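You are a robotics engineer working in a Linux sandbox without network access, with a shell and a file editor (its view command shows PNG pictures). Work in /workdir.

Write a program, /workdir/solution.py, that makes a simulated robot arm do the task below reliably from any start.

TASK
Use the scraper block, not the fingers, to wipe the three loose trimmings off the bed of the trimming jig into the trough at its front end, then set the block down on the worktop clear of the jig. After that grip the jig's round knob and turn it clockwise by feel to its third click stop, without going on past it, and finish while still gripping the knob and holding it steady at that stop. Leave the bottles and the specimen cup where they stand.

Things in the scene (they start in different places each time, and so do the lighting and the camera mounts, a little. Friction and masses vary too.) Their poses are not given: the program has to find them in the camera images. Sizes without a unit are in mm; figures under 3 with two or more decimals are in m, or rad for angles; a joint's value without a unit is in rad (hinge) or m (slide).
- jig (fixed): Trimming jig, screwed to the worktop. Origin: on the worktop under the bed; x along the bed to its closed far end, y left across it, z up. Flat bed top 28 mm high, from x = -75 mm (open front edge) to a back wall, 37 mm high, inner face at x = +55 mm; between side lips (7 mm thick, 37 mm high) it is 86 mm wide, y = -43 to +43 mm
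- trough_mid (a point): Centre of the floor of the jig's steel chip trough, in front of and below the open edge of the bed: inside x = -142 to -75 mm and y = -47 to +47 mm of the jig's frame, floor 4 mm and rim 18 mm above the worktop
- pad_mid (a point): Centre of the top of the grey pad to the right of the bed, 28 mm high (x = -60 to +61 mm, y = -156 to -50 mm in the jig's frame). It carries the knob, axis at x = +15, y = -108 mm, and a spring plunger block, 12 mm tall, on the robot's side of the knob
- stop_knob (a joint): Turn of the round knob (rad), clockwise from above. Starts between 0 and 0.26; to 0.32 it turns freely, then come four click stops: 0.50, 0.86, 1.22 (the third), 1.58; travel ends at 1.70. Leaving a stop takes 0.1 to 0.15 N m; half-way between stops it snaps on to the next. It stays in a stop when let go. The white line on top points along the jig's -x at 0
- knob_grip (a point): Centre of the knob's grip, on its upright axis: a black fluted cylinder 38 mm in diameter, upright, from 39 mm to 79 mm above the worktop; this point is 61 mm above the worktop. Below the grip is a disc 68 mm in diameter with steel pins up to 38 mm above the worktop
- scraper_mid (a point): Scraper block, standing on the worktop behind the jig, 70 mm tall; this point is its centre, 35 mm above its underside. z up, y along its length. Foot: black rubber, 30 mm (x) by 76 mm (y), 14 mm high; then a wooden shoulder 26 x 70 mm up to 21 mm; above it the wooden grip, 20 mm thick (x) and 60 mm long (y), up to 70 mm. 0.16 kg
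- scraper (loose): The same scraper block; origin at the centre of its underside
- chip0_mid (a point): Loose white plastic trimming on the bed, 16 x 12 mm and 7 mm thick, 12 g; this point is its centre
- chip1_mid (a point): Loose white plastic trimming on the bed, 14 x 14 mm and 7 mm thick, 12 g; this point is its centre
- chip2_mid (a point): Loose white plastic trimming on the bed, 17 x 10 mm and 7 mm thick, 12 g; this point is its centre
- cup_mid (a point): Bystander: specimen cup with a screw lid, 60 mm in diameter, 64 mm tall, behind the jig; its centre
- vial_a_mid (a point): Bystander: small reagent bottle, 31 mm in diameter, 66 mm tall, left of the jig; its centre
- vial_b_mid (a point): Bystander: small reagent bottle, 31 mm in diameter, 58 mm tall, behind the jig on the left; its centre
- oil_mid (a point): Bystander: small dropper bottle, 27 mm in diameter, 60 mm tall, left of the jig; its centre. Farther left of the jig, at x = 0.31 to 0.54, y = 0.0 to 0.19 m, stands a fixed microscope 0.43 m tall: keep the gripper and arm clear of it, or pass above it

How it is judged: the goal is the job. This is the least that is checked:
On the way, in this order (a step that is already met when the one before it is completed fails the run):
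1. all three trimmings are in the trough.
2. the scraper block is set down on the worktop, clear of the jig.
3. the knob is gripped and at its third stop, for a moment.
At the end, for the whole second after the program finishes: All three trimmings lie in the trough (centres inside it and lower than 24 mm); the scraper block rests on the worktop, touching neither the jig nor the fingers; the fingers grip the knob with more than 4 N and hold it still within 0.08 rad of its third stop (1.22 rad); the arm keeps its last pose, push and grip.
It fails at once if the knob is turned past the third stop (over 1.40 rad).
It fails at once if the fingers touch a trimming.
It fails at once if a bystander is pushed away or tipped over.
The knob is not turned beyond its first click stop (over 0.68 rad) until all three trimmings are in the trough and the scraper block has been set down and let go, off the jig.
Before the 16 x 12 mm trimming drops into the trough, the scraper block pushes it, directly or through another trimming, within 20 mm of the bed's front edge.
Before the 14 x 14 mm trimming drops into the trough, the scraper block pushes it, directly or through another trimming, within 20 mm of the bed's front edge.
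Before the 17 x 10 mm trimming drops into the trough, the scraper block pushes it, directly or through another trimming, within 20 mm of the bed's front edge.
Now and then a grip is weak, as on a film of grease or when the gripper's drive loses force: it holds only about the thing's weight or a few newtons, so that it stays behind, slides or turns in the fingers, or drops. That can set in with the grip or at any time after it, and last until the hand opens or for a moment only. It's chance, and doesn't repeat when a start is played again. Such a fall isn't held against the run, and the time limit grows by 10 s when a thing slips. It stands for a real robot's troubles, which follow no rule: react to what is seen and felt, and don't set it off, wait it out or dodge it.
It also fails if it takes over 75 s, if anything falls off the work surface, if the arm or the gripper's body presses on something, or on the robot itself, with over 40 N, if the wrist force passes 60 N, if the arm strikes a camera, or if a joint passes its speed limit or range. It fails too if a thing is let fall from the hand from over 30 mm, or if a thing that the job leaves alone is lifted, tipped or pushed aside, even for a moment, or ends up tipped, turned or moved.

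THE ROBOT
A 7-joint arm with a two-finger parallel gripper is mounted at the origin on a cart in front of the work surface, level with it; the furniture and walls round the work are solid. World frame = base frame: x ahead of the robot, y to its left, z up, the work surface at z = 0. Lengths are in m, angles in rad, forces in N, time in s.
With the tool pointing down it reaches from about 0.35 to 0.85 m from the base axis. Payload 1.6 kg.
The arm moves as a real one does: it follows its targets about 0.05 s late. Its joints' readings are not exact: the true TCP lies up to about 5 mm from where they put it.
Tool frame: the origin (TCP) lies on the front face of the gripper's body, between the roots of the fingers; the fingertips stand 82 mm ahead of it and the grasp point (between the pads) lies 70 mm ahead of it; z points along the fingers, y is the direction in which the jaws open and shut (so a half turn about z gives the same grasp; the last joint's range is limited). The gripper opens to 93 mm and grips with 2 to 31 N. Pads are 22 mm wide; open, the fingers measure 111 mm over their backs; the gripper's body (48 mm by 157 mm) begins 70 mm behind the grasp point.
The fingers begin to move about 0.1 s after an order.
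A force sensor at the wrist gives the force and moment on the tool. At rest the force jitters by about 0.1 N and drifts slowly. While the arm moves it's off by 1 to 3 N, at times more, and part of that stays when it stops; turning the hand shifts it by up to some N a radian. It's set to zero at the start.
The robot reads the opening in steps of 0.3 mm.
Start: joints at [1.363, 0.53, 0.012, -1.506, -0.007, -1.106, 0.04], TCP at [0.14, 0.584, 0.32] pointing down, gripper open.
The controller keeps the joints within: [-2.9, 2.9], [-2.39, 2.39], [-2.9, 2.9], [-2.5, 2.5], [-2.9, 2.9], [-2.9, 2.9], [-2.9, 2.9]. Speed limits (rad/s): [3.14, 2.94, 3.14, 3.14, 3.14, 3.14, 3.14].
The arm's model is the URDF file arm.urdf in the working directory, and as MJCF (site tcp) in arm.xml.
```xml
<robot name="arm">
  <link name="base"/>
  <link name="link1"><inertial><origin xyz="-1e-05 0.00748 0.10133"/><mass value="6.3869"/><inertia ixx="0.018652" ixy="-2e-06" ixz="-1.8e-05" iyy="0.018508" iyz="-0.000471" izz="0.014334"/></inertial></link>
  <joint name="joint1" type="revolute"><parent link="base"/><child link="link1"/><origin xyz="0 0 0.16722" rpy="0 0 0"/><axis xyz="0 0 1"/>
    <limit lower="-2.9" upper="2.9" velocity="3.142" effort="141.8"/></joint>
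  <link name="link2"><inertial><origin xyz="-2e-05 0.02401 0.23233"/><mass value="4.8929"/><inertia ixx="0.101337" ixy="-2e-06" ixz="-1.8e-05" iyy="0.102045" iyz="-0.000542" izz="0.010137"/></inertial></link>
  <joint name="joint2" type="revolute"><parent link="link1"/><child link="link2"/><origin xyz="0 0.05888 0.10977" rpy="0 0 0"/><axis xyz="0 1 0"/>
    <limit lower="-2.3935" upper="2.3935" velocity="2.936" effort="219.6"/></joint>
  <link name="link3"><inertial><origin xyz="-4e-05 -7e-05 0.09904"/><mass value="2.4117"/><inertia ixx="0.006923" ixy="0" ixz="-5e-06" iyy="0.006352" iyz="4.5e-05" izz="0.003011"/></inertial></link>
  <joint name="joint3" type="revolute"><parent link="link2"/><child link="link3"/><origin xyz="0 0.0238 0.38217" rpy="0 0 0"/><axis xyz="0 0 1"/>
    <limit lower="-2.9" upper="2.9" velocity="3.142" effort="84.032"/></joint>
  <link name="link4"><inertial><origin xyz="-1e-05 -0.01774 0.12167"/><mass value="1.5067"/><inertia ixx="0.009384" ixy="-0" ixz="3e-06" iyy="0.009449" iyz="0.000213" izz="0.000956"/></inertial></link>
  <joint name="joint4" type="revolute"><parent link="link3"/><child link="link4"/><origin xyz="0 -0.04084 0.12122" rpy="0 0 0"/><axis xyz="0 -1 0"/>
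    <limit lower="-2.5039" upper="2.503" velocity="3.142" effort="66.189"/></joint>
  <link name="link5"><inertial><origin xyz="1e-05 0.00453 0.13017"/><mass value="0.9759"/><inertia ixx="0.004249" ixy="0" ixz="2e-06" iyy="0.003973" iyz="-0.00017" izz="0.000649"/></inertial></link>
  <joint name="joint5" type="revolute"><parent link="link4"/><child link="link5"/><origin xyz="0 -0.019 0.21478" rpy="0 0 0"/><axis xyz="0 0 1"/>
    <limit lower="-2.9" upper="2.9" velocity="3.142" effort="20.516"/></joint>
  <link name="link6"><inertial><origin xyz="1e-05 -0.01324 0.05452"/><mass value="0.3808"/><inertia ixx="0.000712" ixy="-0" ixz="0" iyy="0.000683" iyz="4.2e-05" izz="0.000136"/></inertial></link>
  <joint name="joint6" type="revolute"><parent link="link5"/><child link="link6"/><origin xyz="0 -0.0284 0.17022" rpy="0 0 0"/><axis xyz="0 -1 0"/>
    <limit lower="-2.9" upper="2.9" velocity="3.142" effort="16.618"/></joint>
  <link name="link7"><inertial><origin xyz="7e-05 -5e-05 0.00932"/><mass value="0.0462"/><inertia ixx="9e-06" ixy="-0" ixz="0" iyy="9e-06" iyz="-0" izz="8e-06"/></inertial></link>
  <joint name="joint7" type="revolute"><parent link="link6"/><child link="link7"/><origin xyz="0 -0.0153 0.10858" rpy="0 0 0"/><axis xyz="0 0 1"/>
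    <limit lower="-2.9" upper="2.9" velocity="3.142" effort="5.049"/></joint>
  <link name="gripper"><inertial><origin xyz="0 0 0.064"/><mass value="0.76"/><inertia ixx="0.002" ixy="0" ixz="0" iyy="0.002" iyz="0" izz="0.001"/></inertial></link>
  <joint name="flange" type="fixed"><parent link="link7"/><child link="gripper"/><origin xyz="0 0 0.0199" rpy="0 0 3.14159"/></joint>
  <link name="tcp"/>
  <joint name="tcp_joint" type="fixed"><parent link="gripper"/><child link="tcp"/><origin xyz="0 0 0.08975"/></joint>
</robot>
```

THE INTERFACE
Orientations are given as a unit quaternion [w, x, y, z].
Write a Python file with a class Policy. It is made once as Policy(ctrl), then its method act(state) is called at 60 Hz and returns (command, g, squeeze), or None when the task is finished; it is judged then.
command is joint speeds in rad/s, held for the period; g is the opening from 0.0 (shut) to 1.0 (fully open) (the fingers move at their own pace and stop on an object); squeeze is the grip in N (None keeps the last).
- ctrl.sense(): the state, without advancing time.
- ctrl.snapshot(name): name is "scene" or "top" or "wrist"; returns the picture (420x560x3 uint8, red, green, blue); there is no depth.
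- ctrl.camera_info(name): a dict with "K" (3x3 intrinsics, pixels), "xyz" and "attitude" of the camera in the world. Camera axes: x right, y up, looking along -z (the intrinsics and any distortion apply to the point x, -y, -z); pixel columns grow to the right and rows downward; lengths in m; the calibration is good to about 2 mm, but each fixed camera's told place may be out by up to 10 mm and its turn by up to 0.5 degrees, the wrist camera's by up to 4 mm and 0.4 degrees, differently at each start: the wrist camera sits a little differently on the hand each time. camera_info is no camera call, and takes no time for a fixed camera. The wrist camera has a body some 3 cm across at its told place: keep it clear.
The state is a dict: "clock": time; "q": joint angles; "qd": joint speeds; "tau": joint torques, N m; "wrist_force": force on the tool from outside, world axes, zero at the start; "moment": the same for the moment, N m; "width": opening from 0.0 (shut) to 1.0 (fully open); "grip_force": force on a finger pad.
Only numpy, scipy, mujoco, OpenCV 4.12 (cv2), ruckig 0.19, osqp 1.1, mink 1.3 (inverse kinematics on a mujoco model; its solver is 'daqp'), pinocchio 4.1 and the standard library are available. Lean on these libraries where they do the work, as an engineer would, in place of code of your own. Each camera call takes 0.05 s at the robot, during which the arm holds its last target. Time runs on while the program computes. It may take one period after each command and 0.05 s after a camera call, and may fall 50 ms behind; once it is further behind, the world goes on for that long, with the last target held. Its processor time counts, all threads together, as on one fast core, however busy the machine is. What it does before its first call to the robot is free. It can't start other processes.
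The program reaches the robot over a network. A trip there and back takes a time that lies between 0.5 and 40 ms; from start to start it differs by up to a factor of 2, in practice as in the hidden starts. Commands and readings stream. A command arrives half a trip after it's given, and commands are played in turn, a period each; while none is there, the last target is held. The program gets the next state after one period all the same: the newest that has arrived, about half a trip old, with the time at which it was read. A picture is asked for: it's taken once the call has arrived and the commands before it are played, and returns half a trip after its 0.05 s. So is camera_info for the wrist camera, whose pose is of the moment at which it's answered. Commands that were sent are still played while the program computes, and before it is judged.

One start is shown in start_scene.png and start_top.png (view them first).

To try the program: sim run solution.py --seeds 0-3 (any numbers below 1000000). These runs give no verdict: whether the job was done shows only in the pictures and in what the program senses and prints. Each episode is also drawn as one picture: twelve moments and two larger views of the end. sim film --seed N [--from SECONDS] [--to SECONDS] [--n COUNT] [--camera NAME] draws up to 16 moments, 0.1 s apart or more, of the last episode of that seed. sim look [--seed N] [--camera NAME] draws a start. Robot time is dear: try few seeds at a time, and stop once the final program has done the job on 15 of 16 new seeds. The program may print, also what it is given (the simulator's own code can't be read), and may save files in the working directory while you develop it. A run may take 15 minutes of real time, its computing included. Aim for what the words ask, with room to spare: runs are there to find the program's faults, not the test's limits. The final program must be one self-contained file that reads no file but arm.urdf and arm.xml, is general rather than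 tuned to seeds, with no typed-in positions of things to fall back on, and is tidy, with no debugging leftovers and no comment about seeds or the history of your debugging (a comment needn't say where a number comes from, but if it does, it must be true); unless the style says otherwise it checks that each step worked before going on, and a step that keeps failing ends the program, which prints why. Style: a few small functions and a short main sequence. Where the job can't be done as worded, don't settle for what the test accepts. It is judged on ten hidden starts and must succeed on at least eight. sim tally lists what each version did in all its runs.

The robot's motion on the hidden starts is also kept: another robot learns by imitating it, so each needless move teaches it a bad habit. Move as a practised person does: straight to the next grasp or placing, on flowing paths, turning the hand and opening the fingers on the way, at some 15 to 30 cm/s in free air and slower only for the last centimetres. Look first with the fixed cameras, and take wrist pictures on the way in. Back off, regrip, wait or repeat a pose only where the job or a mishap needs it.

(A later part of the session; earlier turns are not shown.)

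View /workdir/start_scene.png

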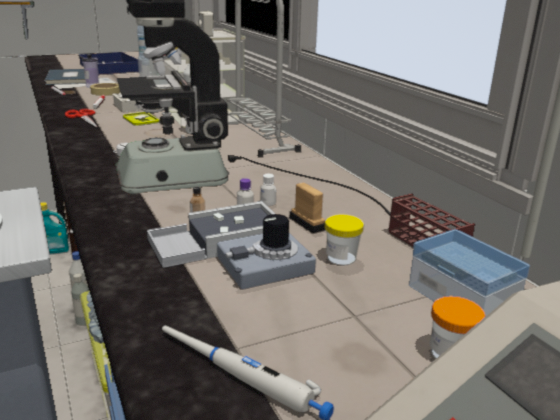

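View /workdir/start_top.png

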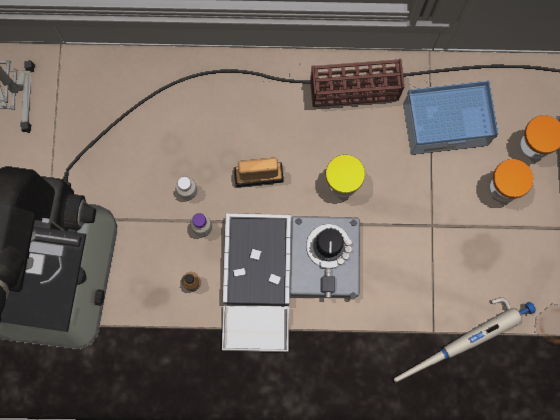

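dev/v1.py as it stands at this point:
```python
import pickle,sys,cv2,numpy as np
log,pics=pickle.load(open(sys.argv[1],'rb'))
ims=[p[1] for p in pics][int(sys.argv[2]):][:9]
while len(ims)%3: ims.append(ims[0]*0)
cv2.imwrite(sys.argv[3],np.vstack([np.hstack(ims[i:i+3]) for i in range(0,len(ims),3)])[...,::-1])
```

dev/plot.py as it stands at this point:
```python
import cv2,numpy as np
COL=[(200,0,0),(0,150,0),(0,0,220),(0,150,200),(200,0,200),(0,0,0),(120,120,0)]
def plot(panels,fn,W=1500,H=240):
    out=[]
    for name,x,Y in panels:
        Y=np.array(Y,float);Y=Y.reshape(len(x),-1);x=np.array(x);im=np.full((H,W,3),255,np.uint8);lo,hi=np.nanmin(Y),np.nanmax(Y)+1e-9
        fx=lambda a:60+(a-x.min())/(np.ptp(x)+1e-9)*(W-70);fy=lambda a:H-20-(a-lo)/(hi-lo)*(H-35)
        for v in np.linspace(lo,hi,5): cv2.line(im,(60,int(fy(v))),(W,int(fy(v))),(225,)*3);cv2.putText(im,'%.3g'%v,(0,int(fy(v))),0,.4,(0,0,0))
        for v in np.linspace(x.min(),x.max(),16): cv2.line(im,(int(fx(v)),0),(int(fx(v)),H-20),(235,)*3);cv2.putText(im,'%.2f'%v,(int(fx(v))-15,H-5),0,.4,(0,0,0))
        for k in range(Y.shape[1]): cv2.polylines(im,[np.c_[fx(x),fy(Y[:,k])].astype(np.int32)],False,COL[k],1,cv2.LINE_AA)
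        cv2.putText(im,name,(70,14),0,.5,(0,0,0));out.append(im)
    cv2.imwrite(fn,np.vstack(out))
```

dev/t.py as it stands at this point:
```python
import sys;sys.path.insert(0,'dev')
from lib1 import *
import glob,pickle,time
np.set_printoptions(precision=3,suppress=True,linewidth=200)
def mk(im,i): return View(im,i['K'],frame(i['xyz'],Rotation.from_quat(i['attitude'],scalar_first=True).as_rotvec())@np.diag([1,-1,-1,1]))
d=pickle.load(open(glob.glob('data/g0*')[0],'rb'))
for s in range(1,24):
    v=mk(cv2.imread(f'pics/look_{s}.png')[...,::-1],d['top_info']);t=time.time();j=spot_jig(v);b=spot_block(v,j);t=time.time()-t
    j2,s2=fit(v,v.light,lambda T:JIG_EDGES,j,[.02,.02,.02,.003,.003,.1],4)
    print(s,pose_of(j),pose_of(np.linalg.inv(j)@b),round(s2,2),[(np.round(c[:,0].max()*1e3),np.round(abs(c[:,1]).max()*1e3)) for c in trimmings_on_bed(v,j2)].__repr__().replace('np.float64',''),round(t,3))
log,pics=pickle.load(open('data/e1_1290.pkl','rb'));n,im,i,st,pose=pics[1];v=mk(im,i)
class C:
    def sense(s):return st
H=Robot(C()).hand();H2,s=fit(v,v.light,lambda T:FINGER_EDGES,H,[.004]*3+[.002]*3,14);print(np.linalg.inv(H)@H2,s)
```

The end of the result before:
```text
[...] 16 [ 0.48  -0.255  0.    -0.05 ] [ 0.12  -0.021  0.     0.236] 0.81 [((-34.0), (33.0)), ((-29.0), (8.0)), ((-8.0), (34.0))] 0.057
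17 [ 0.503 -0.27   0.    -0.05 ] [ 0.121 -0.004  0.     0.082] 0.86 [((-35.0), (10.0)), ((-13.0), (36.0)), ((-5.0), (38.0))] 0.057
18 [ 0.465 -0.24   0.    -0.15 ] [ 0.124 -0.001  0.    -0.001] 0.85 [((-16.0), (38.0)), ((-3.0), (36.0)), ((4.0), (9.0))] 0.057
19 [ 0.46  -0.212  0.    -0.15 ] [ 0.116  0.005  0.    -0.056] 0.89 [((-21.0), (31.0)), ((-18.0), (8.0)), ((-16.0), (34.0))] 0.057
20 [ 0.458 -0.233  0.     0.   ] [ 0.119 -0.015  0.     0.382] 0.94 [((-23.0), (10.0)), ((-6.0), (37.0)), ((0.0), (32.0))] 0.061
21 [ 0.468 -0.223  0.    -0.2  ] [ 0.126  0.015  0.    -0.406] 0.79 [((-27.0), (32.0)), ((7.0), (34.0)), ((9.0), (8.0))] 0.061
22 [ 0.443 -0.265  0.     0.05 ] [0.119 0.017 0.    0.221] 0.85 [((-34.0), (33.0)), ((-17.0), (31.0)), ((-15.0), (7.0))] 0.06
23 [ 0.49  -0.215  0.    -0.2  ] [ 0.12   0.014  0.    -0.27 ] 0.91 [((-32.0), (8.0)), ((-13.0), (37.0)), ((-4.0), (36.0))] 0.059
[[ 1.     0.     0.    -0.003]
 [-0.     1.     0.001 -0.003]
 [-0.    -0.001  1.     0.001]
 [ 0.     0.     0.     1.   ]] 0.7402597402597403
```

```bash
cd /workdir; sim run dev/p.py --seeds 20-21
```

```text
seed 20: ran (19.87 s, 0.07 s of it while the program computed)
  peaks (forces smoothed over 0.04 s; joint_speed as a share of its limit): {'wrist_N': 23.49, 'joint_speed': 0.24}
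  printed:
    [-3.301  3.447 -0.482] 0.3051948051948052 0.6358974358974359 0.9767441860465116 [ 0.462 -0.248  0.004 -0.001] [ 0.583 -0.266  0.003  0.307] [(array([-31.321,  -3.018]), 221), (array([-13.107, -28.686]), 242)] 0.20262683332552742
    held [  1.12   -0.362 -37.176] [-0.031  0.002 -0.003] 0.6521739130434783 0.019687427590645786 27.965425550937653
    held [  1.165  -0.474 -37.032] [-0.032  0.002 -0.001] 0.6413043478260869 0.019687427590645786 27.964429557323456
    held [  1.289  -0.487 -36.075] [-0.023 -0.005 -0.003] 0.6413043478260869 0.019687427590645786 27.998869121074677
    1
    True -1.3192368480367533
    held [  1.003   0.302 -35.238] [-0.026  0.003 -0.004] 0.8478260869565217 0.057272516627333195 0.0
    knob 0.21512619553304263
    knob 1.2099738022900304
    /workdir/data/r_1513.pkl
seed 21: ran (20.57 s, 0.07 s of it while the program computed)
  peaks (forces smoothed over 0.04 s; joint_speed as a share of its limit): {'wrist_N': 22.01, 'joint_speed': 0.21}
  printed:
    [-2.183 -1.361  2.814] 0.5714285714285714 0.764102564102564 0.9186046511627907 [ 0.489 -0.236 -0.001 -0.177] [ 0.616 -0.239 -0.002 -0.475] [(array([-35.282,  26.526]), 156), (array([ -1.49 , -27.067]), 194), (array([ 0.005, -1.81 ]), 184)] -2.7422025459671953
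    held [  0.094   0.202 -36.658] [-0.045  0.004 -0.003] 0.6344086021505376 0.019687427590645786 28.080751101823296
    held [  0.106   0.246 -36.723] [-0.044  0.004 -0.004] 0.6344086021505376 0.019687427590645786 28.080685206744846
    held [  0.168   0.168 -36.366] [-0.041  0.004 -0.004] 0.5806451612903226 0.019687427590645786 28.112621914451665
    2
    True -1.4116771341708274
    held [ -0.574   0.332 -34.031] [-0.031  0.006 -0.004] 0.7956989247311828 0.057272516627333195 0.0
    knob 0.05691273729840456
    knob 1.214895458356736
    /workdir/data/r_1514.pkl
seed 20 drawn, picture: /workdir/pics/film_8_20.png
seed 21 drawn, picture: /workdir/pics/film_8_21.png
2 run
```

```bash
cd /workdir; python3 dev/v1.py data/r_1513.pkl 1 pics/a.png;python3 dev/v1.py data/r_1514.pkl 1 pics/b.png
cat > dev/pl.py <<'E'
import sys;sys.path.insert(0,'dev');sys.path.insert(0,'.')
from lib1 import *
from plot import plot
import pickle
log,pics=pickle.load(open(sys.argv[1],'rb'));t0,t1=float(sys.argv[2]),float(sys.argv[3])
class C:
    def sense(s):return log[0][0]
r=Robot(C());log=[l for l in log if t0<l[0]['clock']<t1]
t=np.array([l[0]['clock'] for l in log]);g=lambda k:np.array([l[0][k] for l in log]);P=np.array([pose_of(r.hand(q)) for q in g('q')]);c=np.array([l[1] for l in log])
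e=P-np.array([np.interp(t-.08,t,c[:,j]) for j in range(4)]).T
plot([('z',t,np.c_[P[:,2],c[:,2]]*1e3),('speed',t,np.linalg.norm(np.gradient(P[:,:3],t,axis=0),axis=1)),('err',t,e[:,:3]*1e3),('F',t,g('wrist_force')),('M',t,g('moment')),('Mz,tau7',t,np.c_[g('moment')[:,2],g('tau')[:,6]]),('yaw',t,P[:,3]),('w,grip',t,np.c_[g('width')*93,g('grip_force')])],sys.argv[4],H=200)
E
python3 dev/pl.py data/r_1513.pkl 4 30 pics/c.png
```

View /workdir/pics/a.png

View /workdir/pics/b.png

View /workdir/pics/c.png

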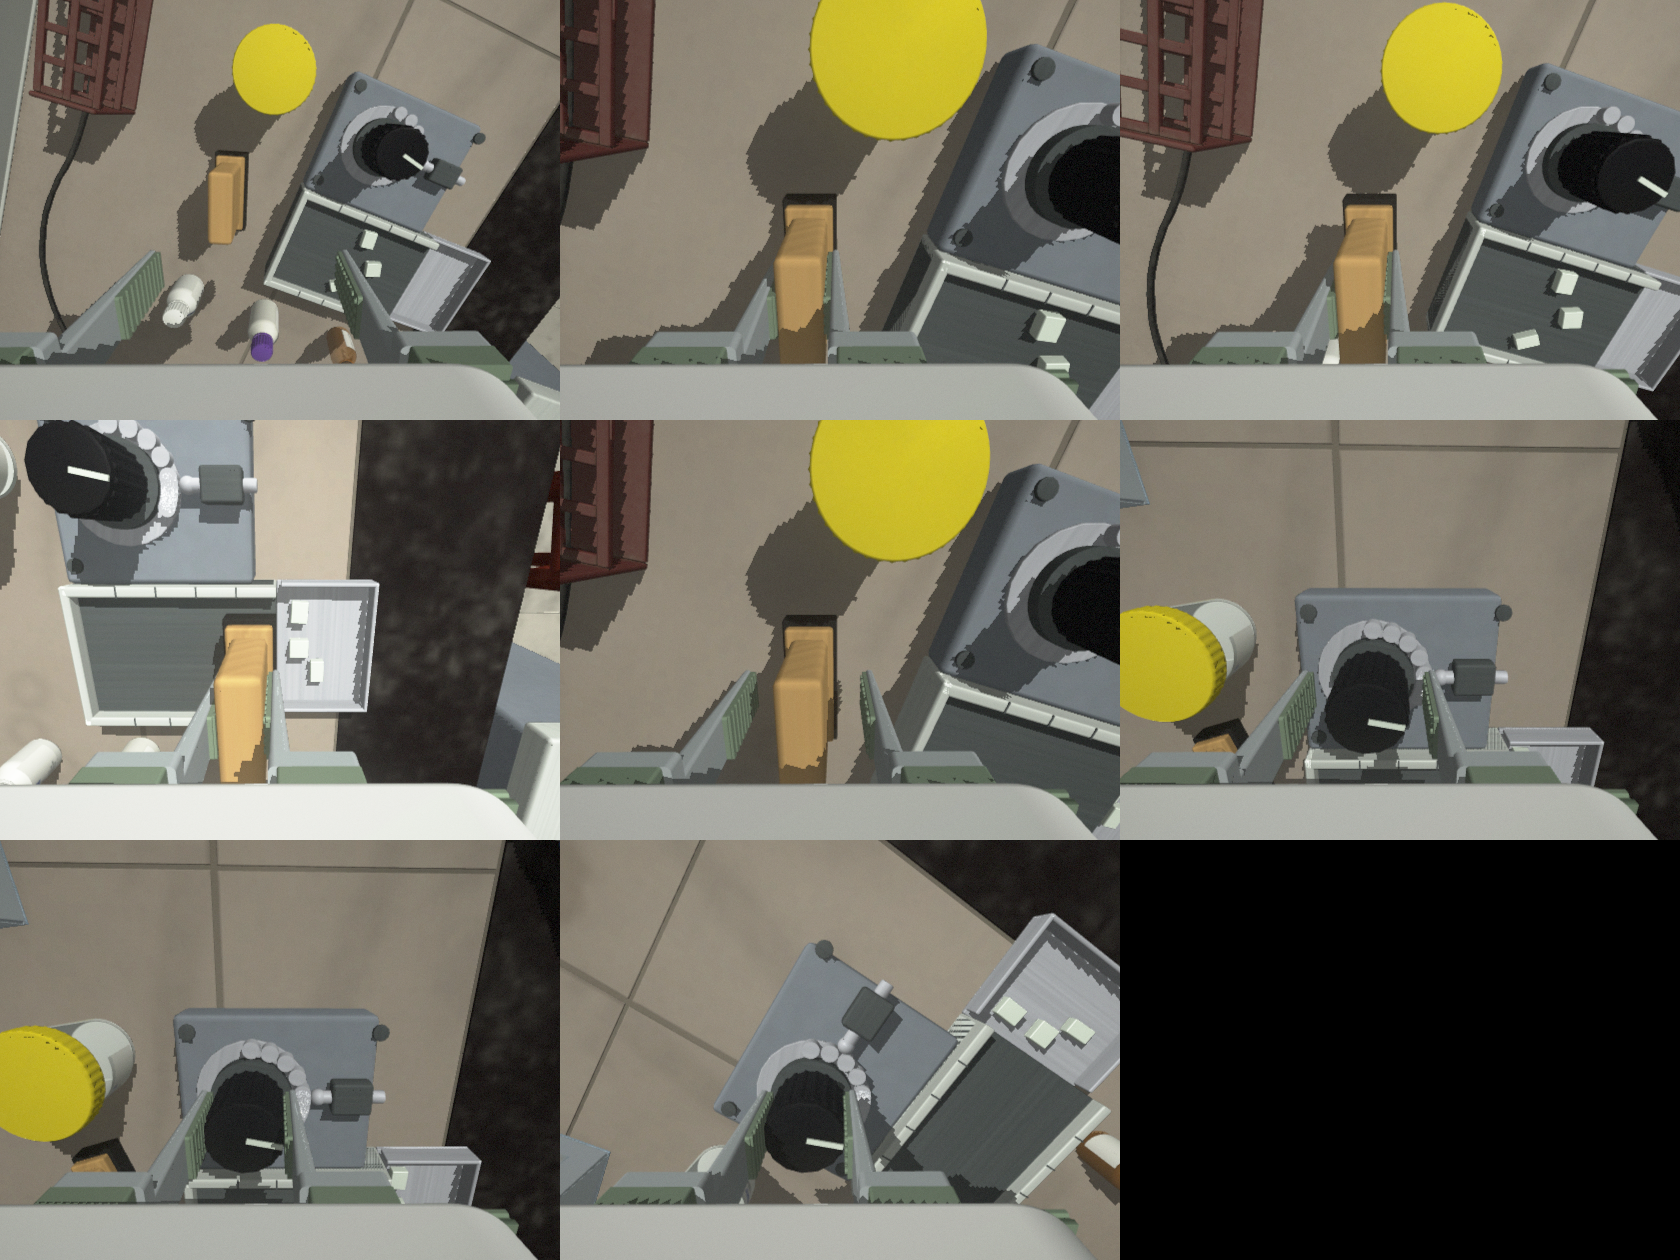

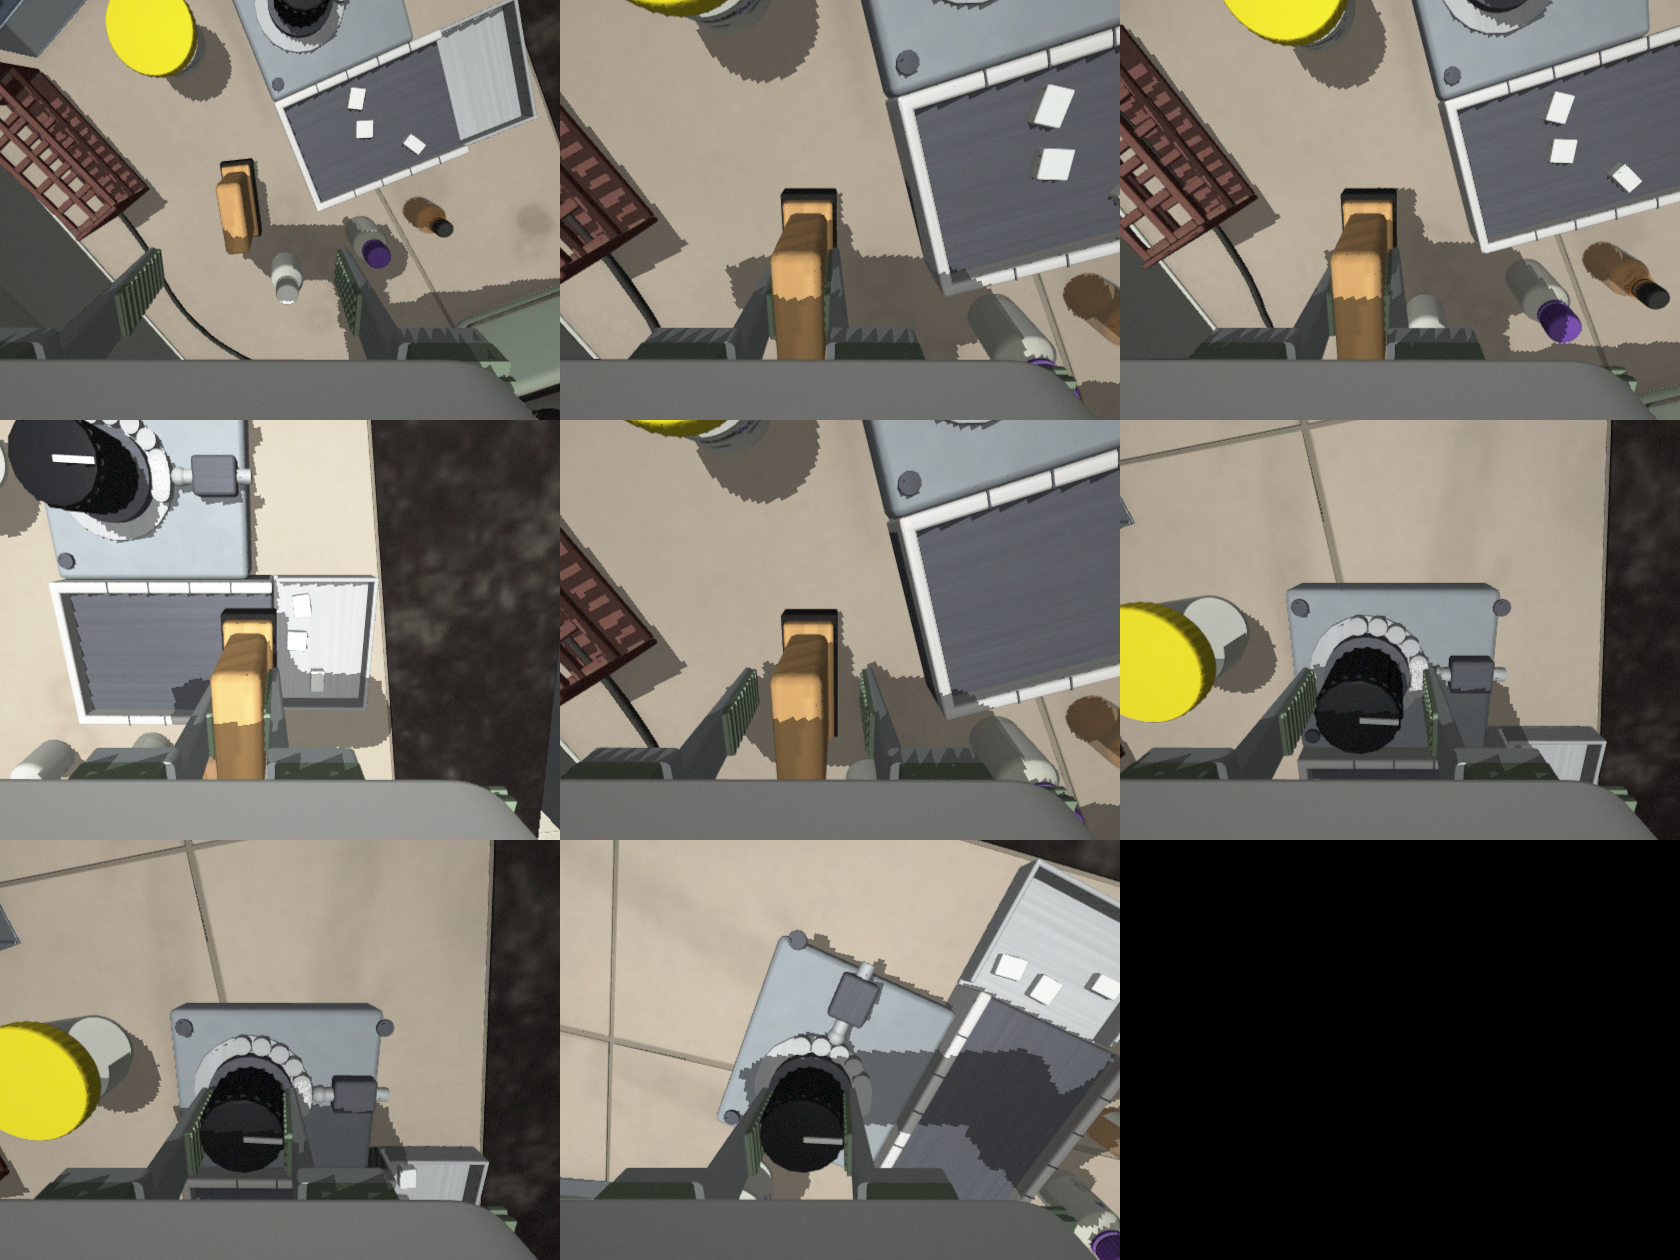

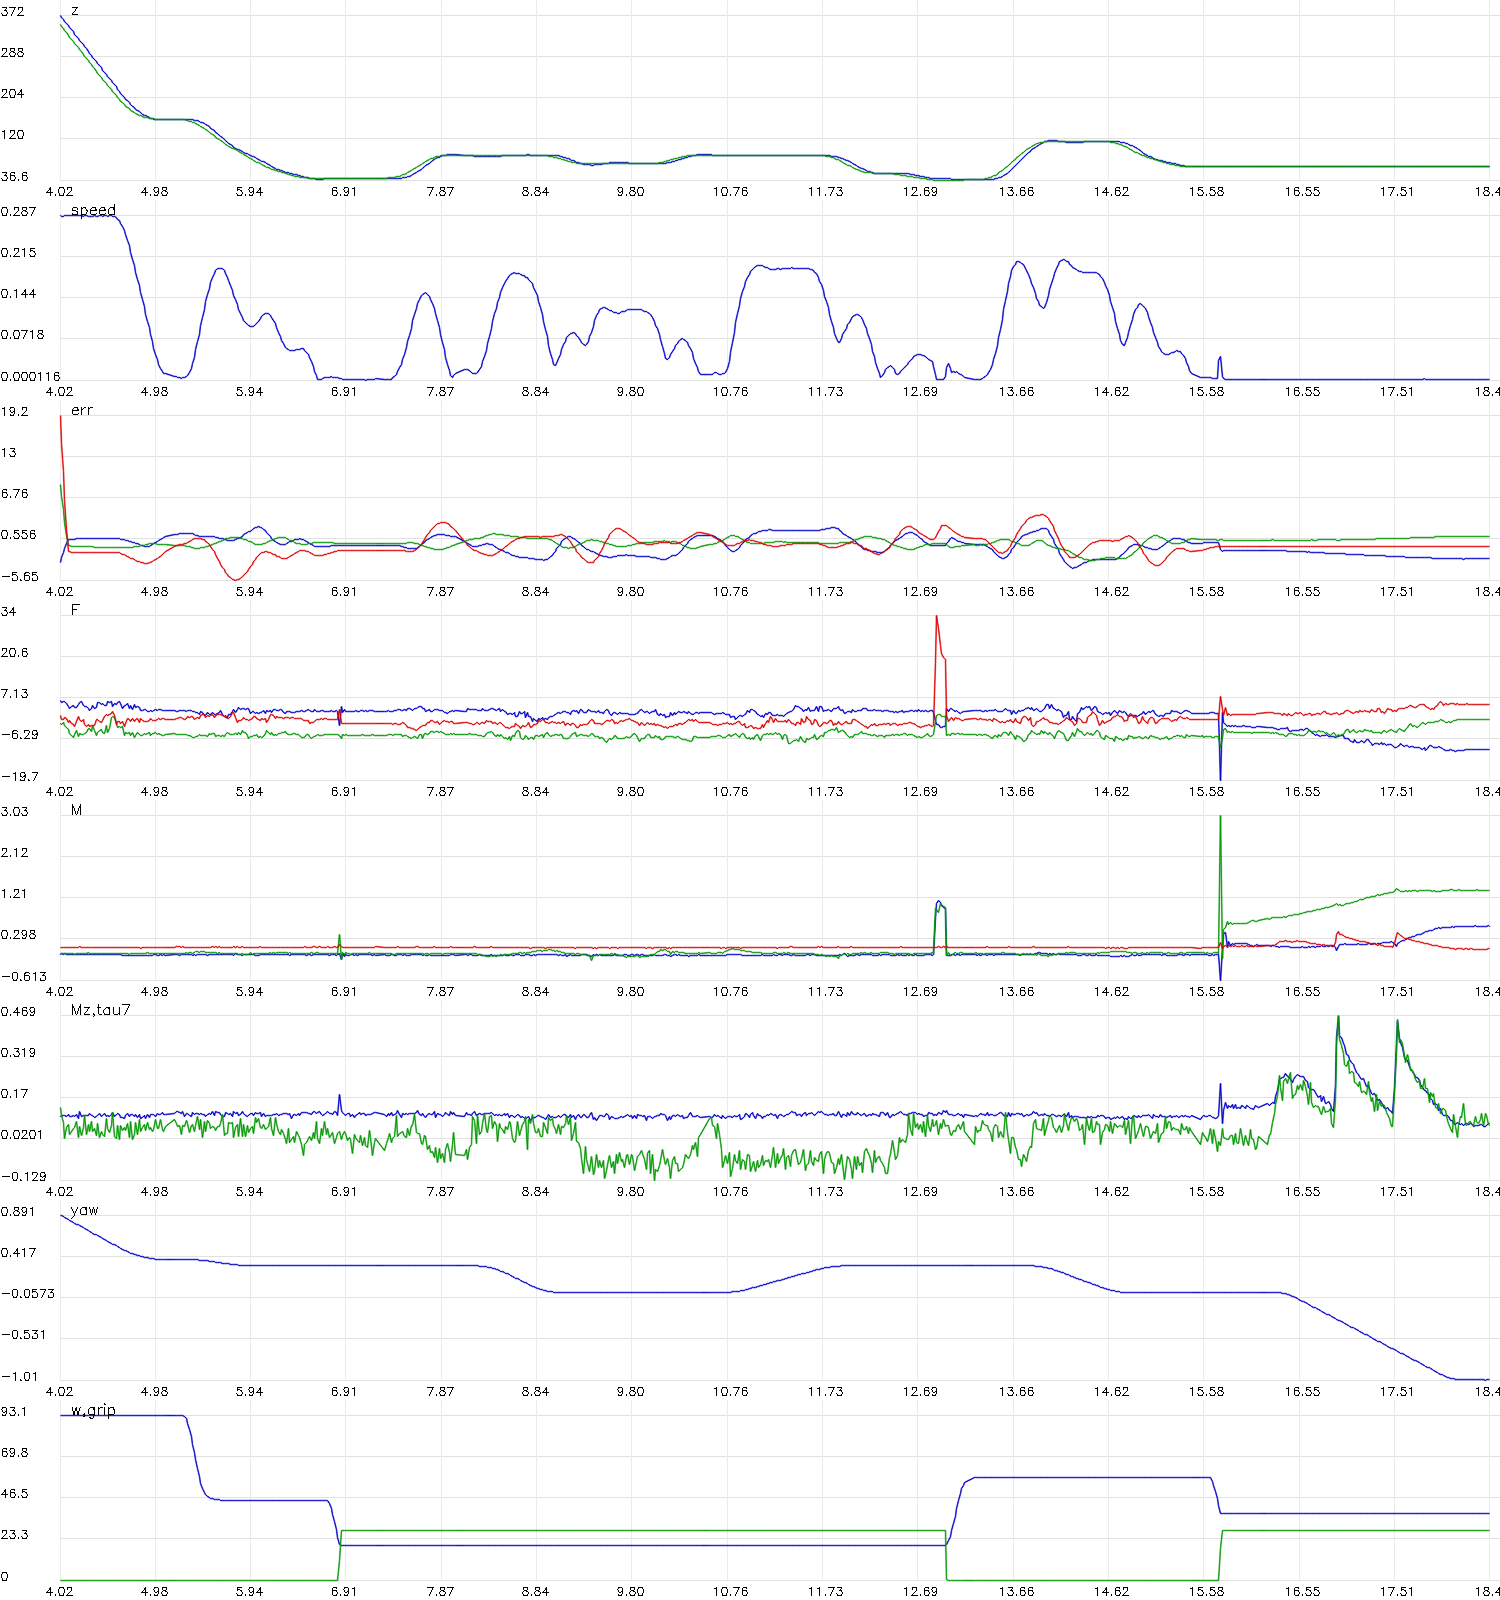

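```bash
cd /workdir; python3 dev/pl.py data/r_1514.pkl 15 30 pics/c.png
cat > dev/t.py <<'E'
import sys;sys.path.insert(0,'dev')
from lib1 import *
import glob,pickle,time
from scipy.ndimage import gaussian_filter1d as gf
np.set_printoptions(precision=4,suppress=True,linewidth=200)
def mk(im,i): return View(im,i['K'],frame(i['xyz'],Rotation.from_quat(i['attitude'],scalar_first=True).as_rotvec())@np.diag([1,-1,-1,1]))
for f in glob.glob('data/r_*'):
    log,pics=pickle.load(open(f,'rb'))
    class C:
        def sense(s):return log[0][0]
    r=Robot(C());log=[l for l in log if 4<l[0]['clock']<15.4]
    t=np.array([l[0]['clock'] for l in log]);q=np.array([r.hand(l[0]['q'])[:3,3] for l in log]);c=np.array([r.hand(l[2])[:3,3] for l in log])
    u=np.arange(t[0],t[-1],DT);I=lambda x,d:np.array([np.interp(u-d,t,x[:,j]) for j in range(3)]).T
    Q=I(q,0);Cc=I(c,.08);v=gf(Cc,1.5,axis=0,order=1)/DT;a=np.gradient(v,DT,axis=0);jk=np.gradient(a,DT,axis=0)
    for j in range(3):
        A=np.c_[v[:,j],a[:,j],jk[:,j],np.tanh(v[:,j]/.01),np.ones(len(u))][20:];e=(Q-Cc)[20:,j];x=np.linalg.lstsq(A,e,rcond=None)[0];print(j,x,e.std(),(e-A@x).std())
print()
np.set_printoptions(precision=2)
for f in glob.glob('data/r_*')+glob.glob('data/e1*'):
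    log,pics=pickle.load(open(f,'rb'));print(f)
    for p in pics:
        if p[0]!='wrist' or p[3]['width']<.55:continue
        v=mk(p[1],p[2]);H=r.hand(p[3]['q']);w=p[3]['width']*46.5;o=[]
        F=[(w+8,-10.5,40),(w+4,-10.5,-12),(w,-10.5,-12),(w,10.5,-12),(w,10.5,25)];E=edge_points(F,np.multiply(F[::-1],[-1,1,1]),step=1.5)
        for fld in (v.light,v.light+v.wood,v.light*.5+v.wood*1.5):
            H2,s=fit(v,fld,lambda T:E,H,[.004]*3+[.002]*3,14);o+=[(np.linalg.inv(H)@H2)[:3,3]*1e3,round(s,2)]
        print(round(w),*o)
E
python3 dev/t.py
```

View /workdir/pics/c.png

```text
0 [ 0.0191 -0.0018  0.0002 -0.001   0.0003] 0.0011638882006439505 0.0006061783268987526
1 [ 0.0144 -0.0017  0.0002 -0.0002 -0.0002] 0.0006707299190775083 0.0004841414157929218
2 [ 0.0038 -0.0027  0.0001  0.0002  0.0007] 0.0013361980603030059 0.001027136759268813
0 [ 0.0155 -0.0017  0.0001 -0.0009  0.0004] 0.0010619663558136855 0.0006546114350667404
1 [ 0.0093 -0.0019  0.0002 -0.0001 -0.0002] 0.0005261618649234818 0.0003956582936612338
2 [ 0.0019 -0.0026  0.0001  0.0002  0.0008] 0.0013569602109688183 0.0010828142223338192

data/r_1513.pkl
47 [-3.19  3.06 -0.21] 0.38 [-2.15 -0.74  3.78] 0.56 [-2.18 -0.68  4.05] 0.56
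29 [-0.71 -1.49  8.12] 0.42 [-0.73 -1.56  8.25] 0.43 [-1.32 -1.42 -2.15] 0.49
29 [-2.5   2.99  4.4 ] 0.53 [-2.41  2.86  3.69] 0.53 [3.51 5.38 4.3 ] 0.32
data/r_1514.pkl
47 [-1.88 -1.15  1.98] 0.44 [-2.3  -1.69  2.95] 0.66 [-2.33 -1.71  3.26] 0.82
29 [-1.31  0.49 -3.82] 0.51 [-1.61  0.09 -3.07] 0.51 [-1.69  0.03 -2.64] 0.59
29 [-2.02 -1.93  2.09] 0.6 [-1.99 -1.88  1.97] 0.51 [4.46 5.61 2.33] 0.33
data/e1_1290.pkl
47 [-3.02 -3.31  0.36] 0.81 [-3.03 -3.26  0.62] 0.81 [-3.05 -3.27  1.01] 0.78
47 [-3.   -3.22  0.38] 0.88 [-3.01 -3.2   0.49] 0.88 [-3.03 -3.19  0.68] 0.91
47 [-3.02 -3.21  0.42] 0.84 [-3.02 -3.2   0.5 ] 0.84 [-3.02 -3.18  0.54] 0.79
29 [-2.97 -3.57 -0.59] 0.58 [-2.89 -3.49 -0.85] 0.53 [-2.83 -3.37 -1.88] 0.39
29 [-2.99 -3.2  -0.15] 0.44 [-3.54 -4.2   2.09] 0.46 [-3.55 -4.32  2.35] 0.45
data/e1_1293.pkl
47 [-3.37 -0.44  5.46] 0.8 [-3.42 -0.44  5.72] 0.85 [-3.42 -0.42  5.94] 0.81
47 [-3.32 -0.31  5.33] 0.76 [-3.36 -0.33  5.45] 0.84 [-3.4  -0.33  5.83] 0.88
47 [-3.3  -0.31  5.24] 0.77 [-3.33 -0.32  5.39] 0.77 [-3.36 -0.31  5.79] 0.75
29 [-3.25 -0.87  4.5 ] 0.64 [-3.24 -0.85  4.36] 0.55 [-3.4  -0.9   4.81] 0.33
29 [-3.1  -0.26  4.56] 0.59 [-3.12 -0.36  4.82] 0.52 [-3.08 -0.34  4.88] 0.5
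```

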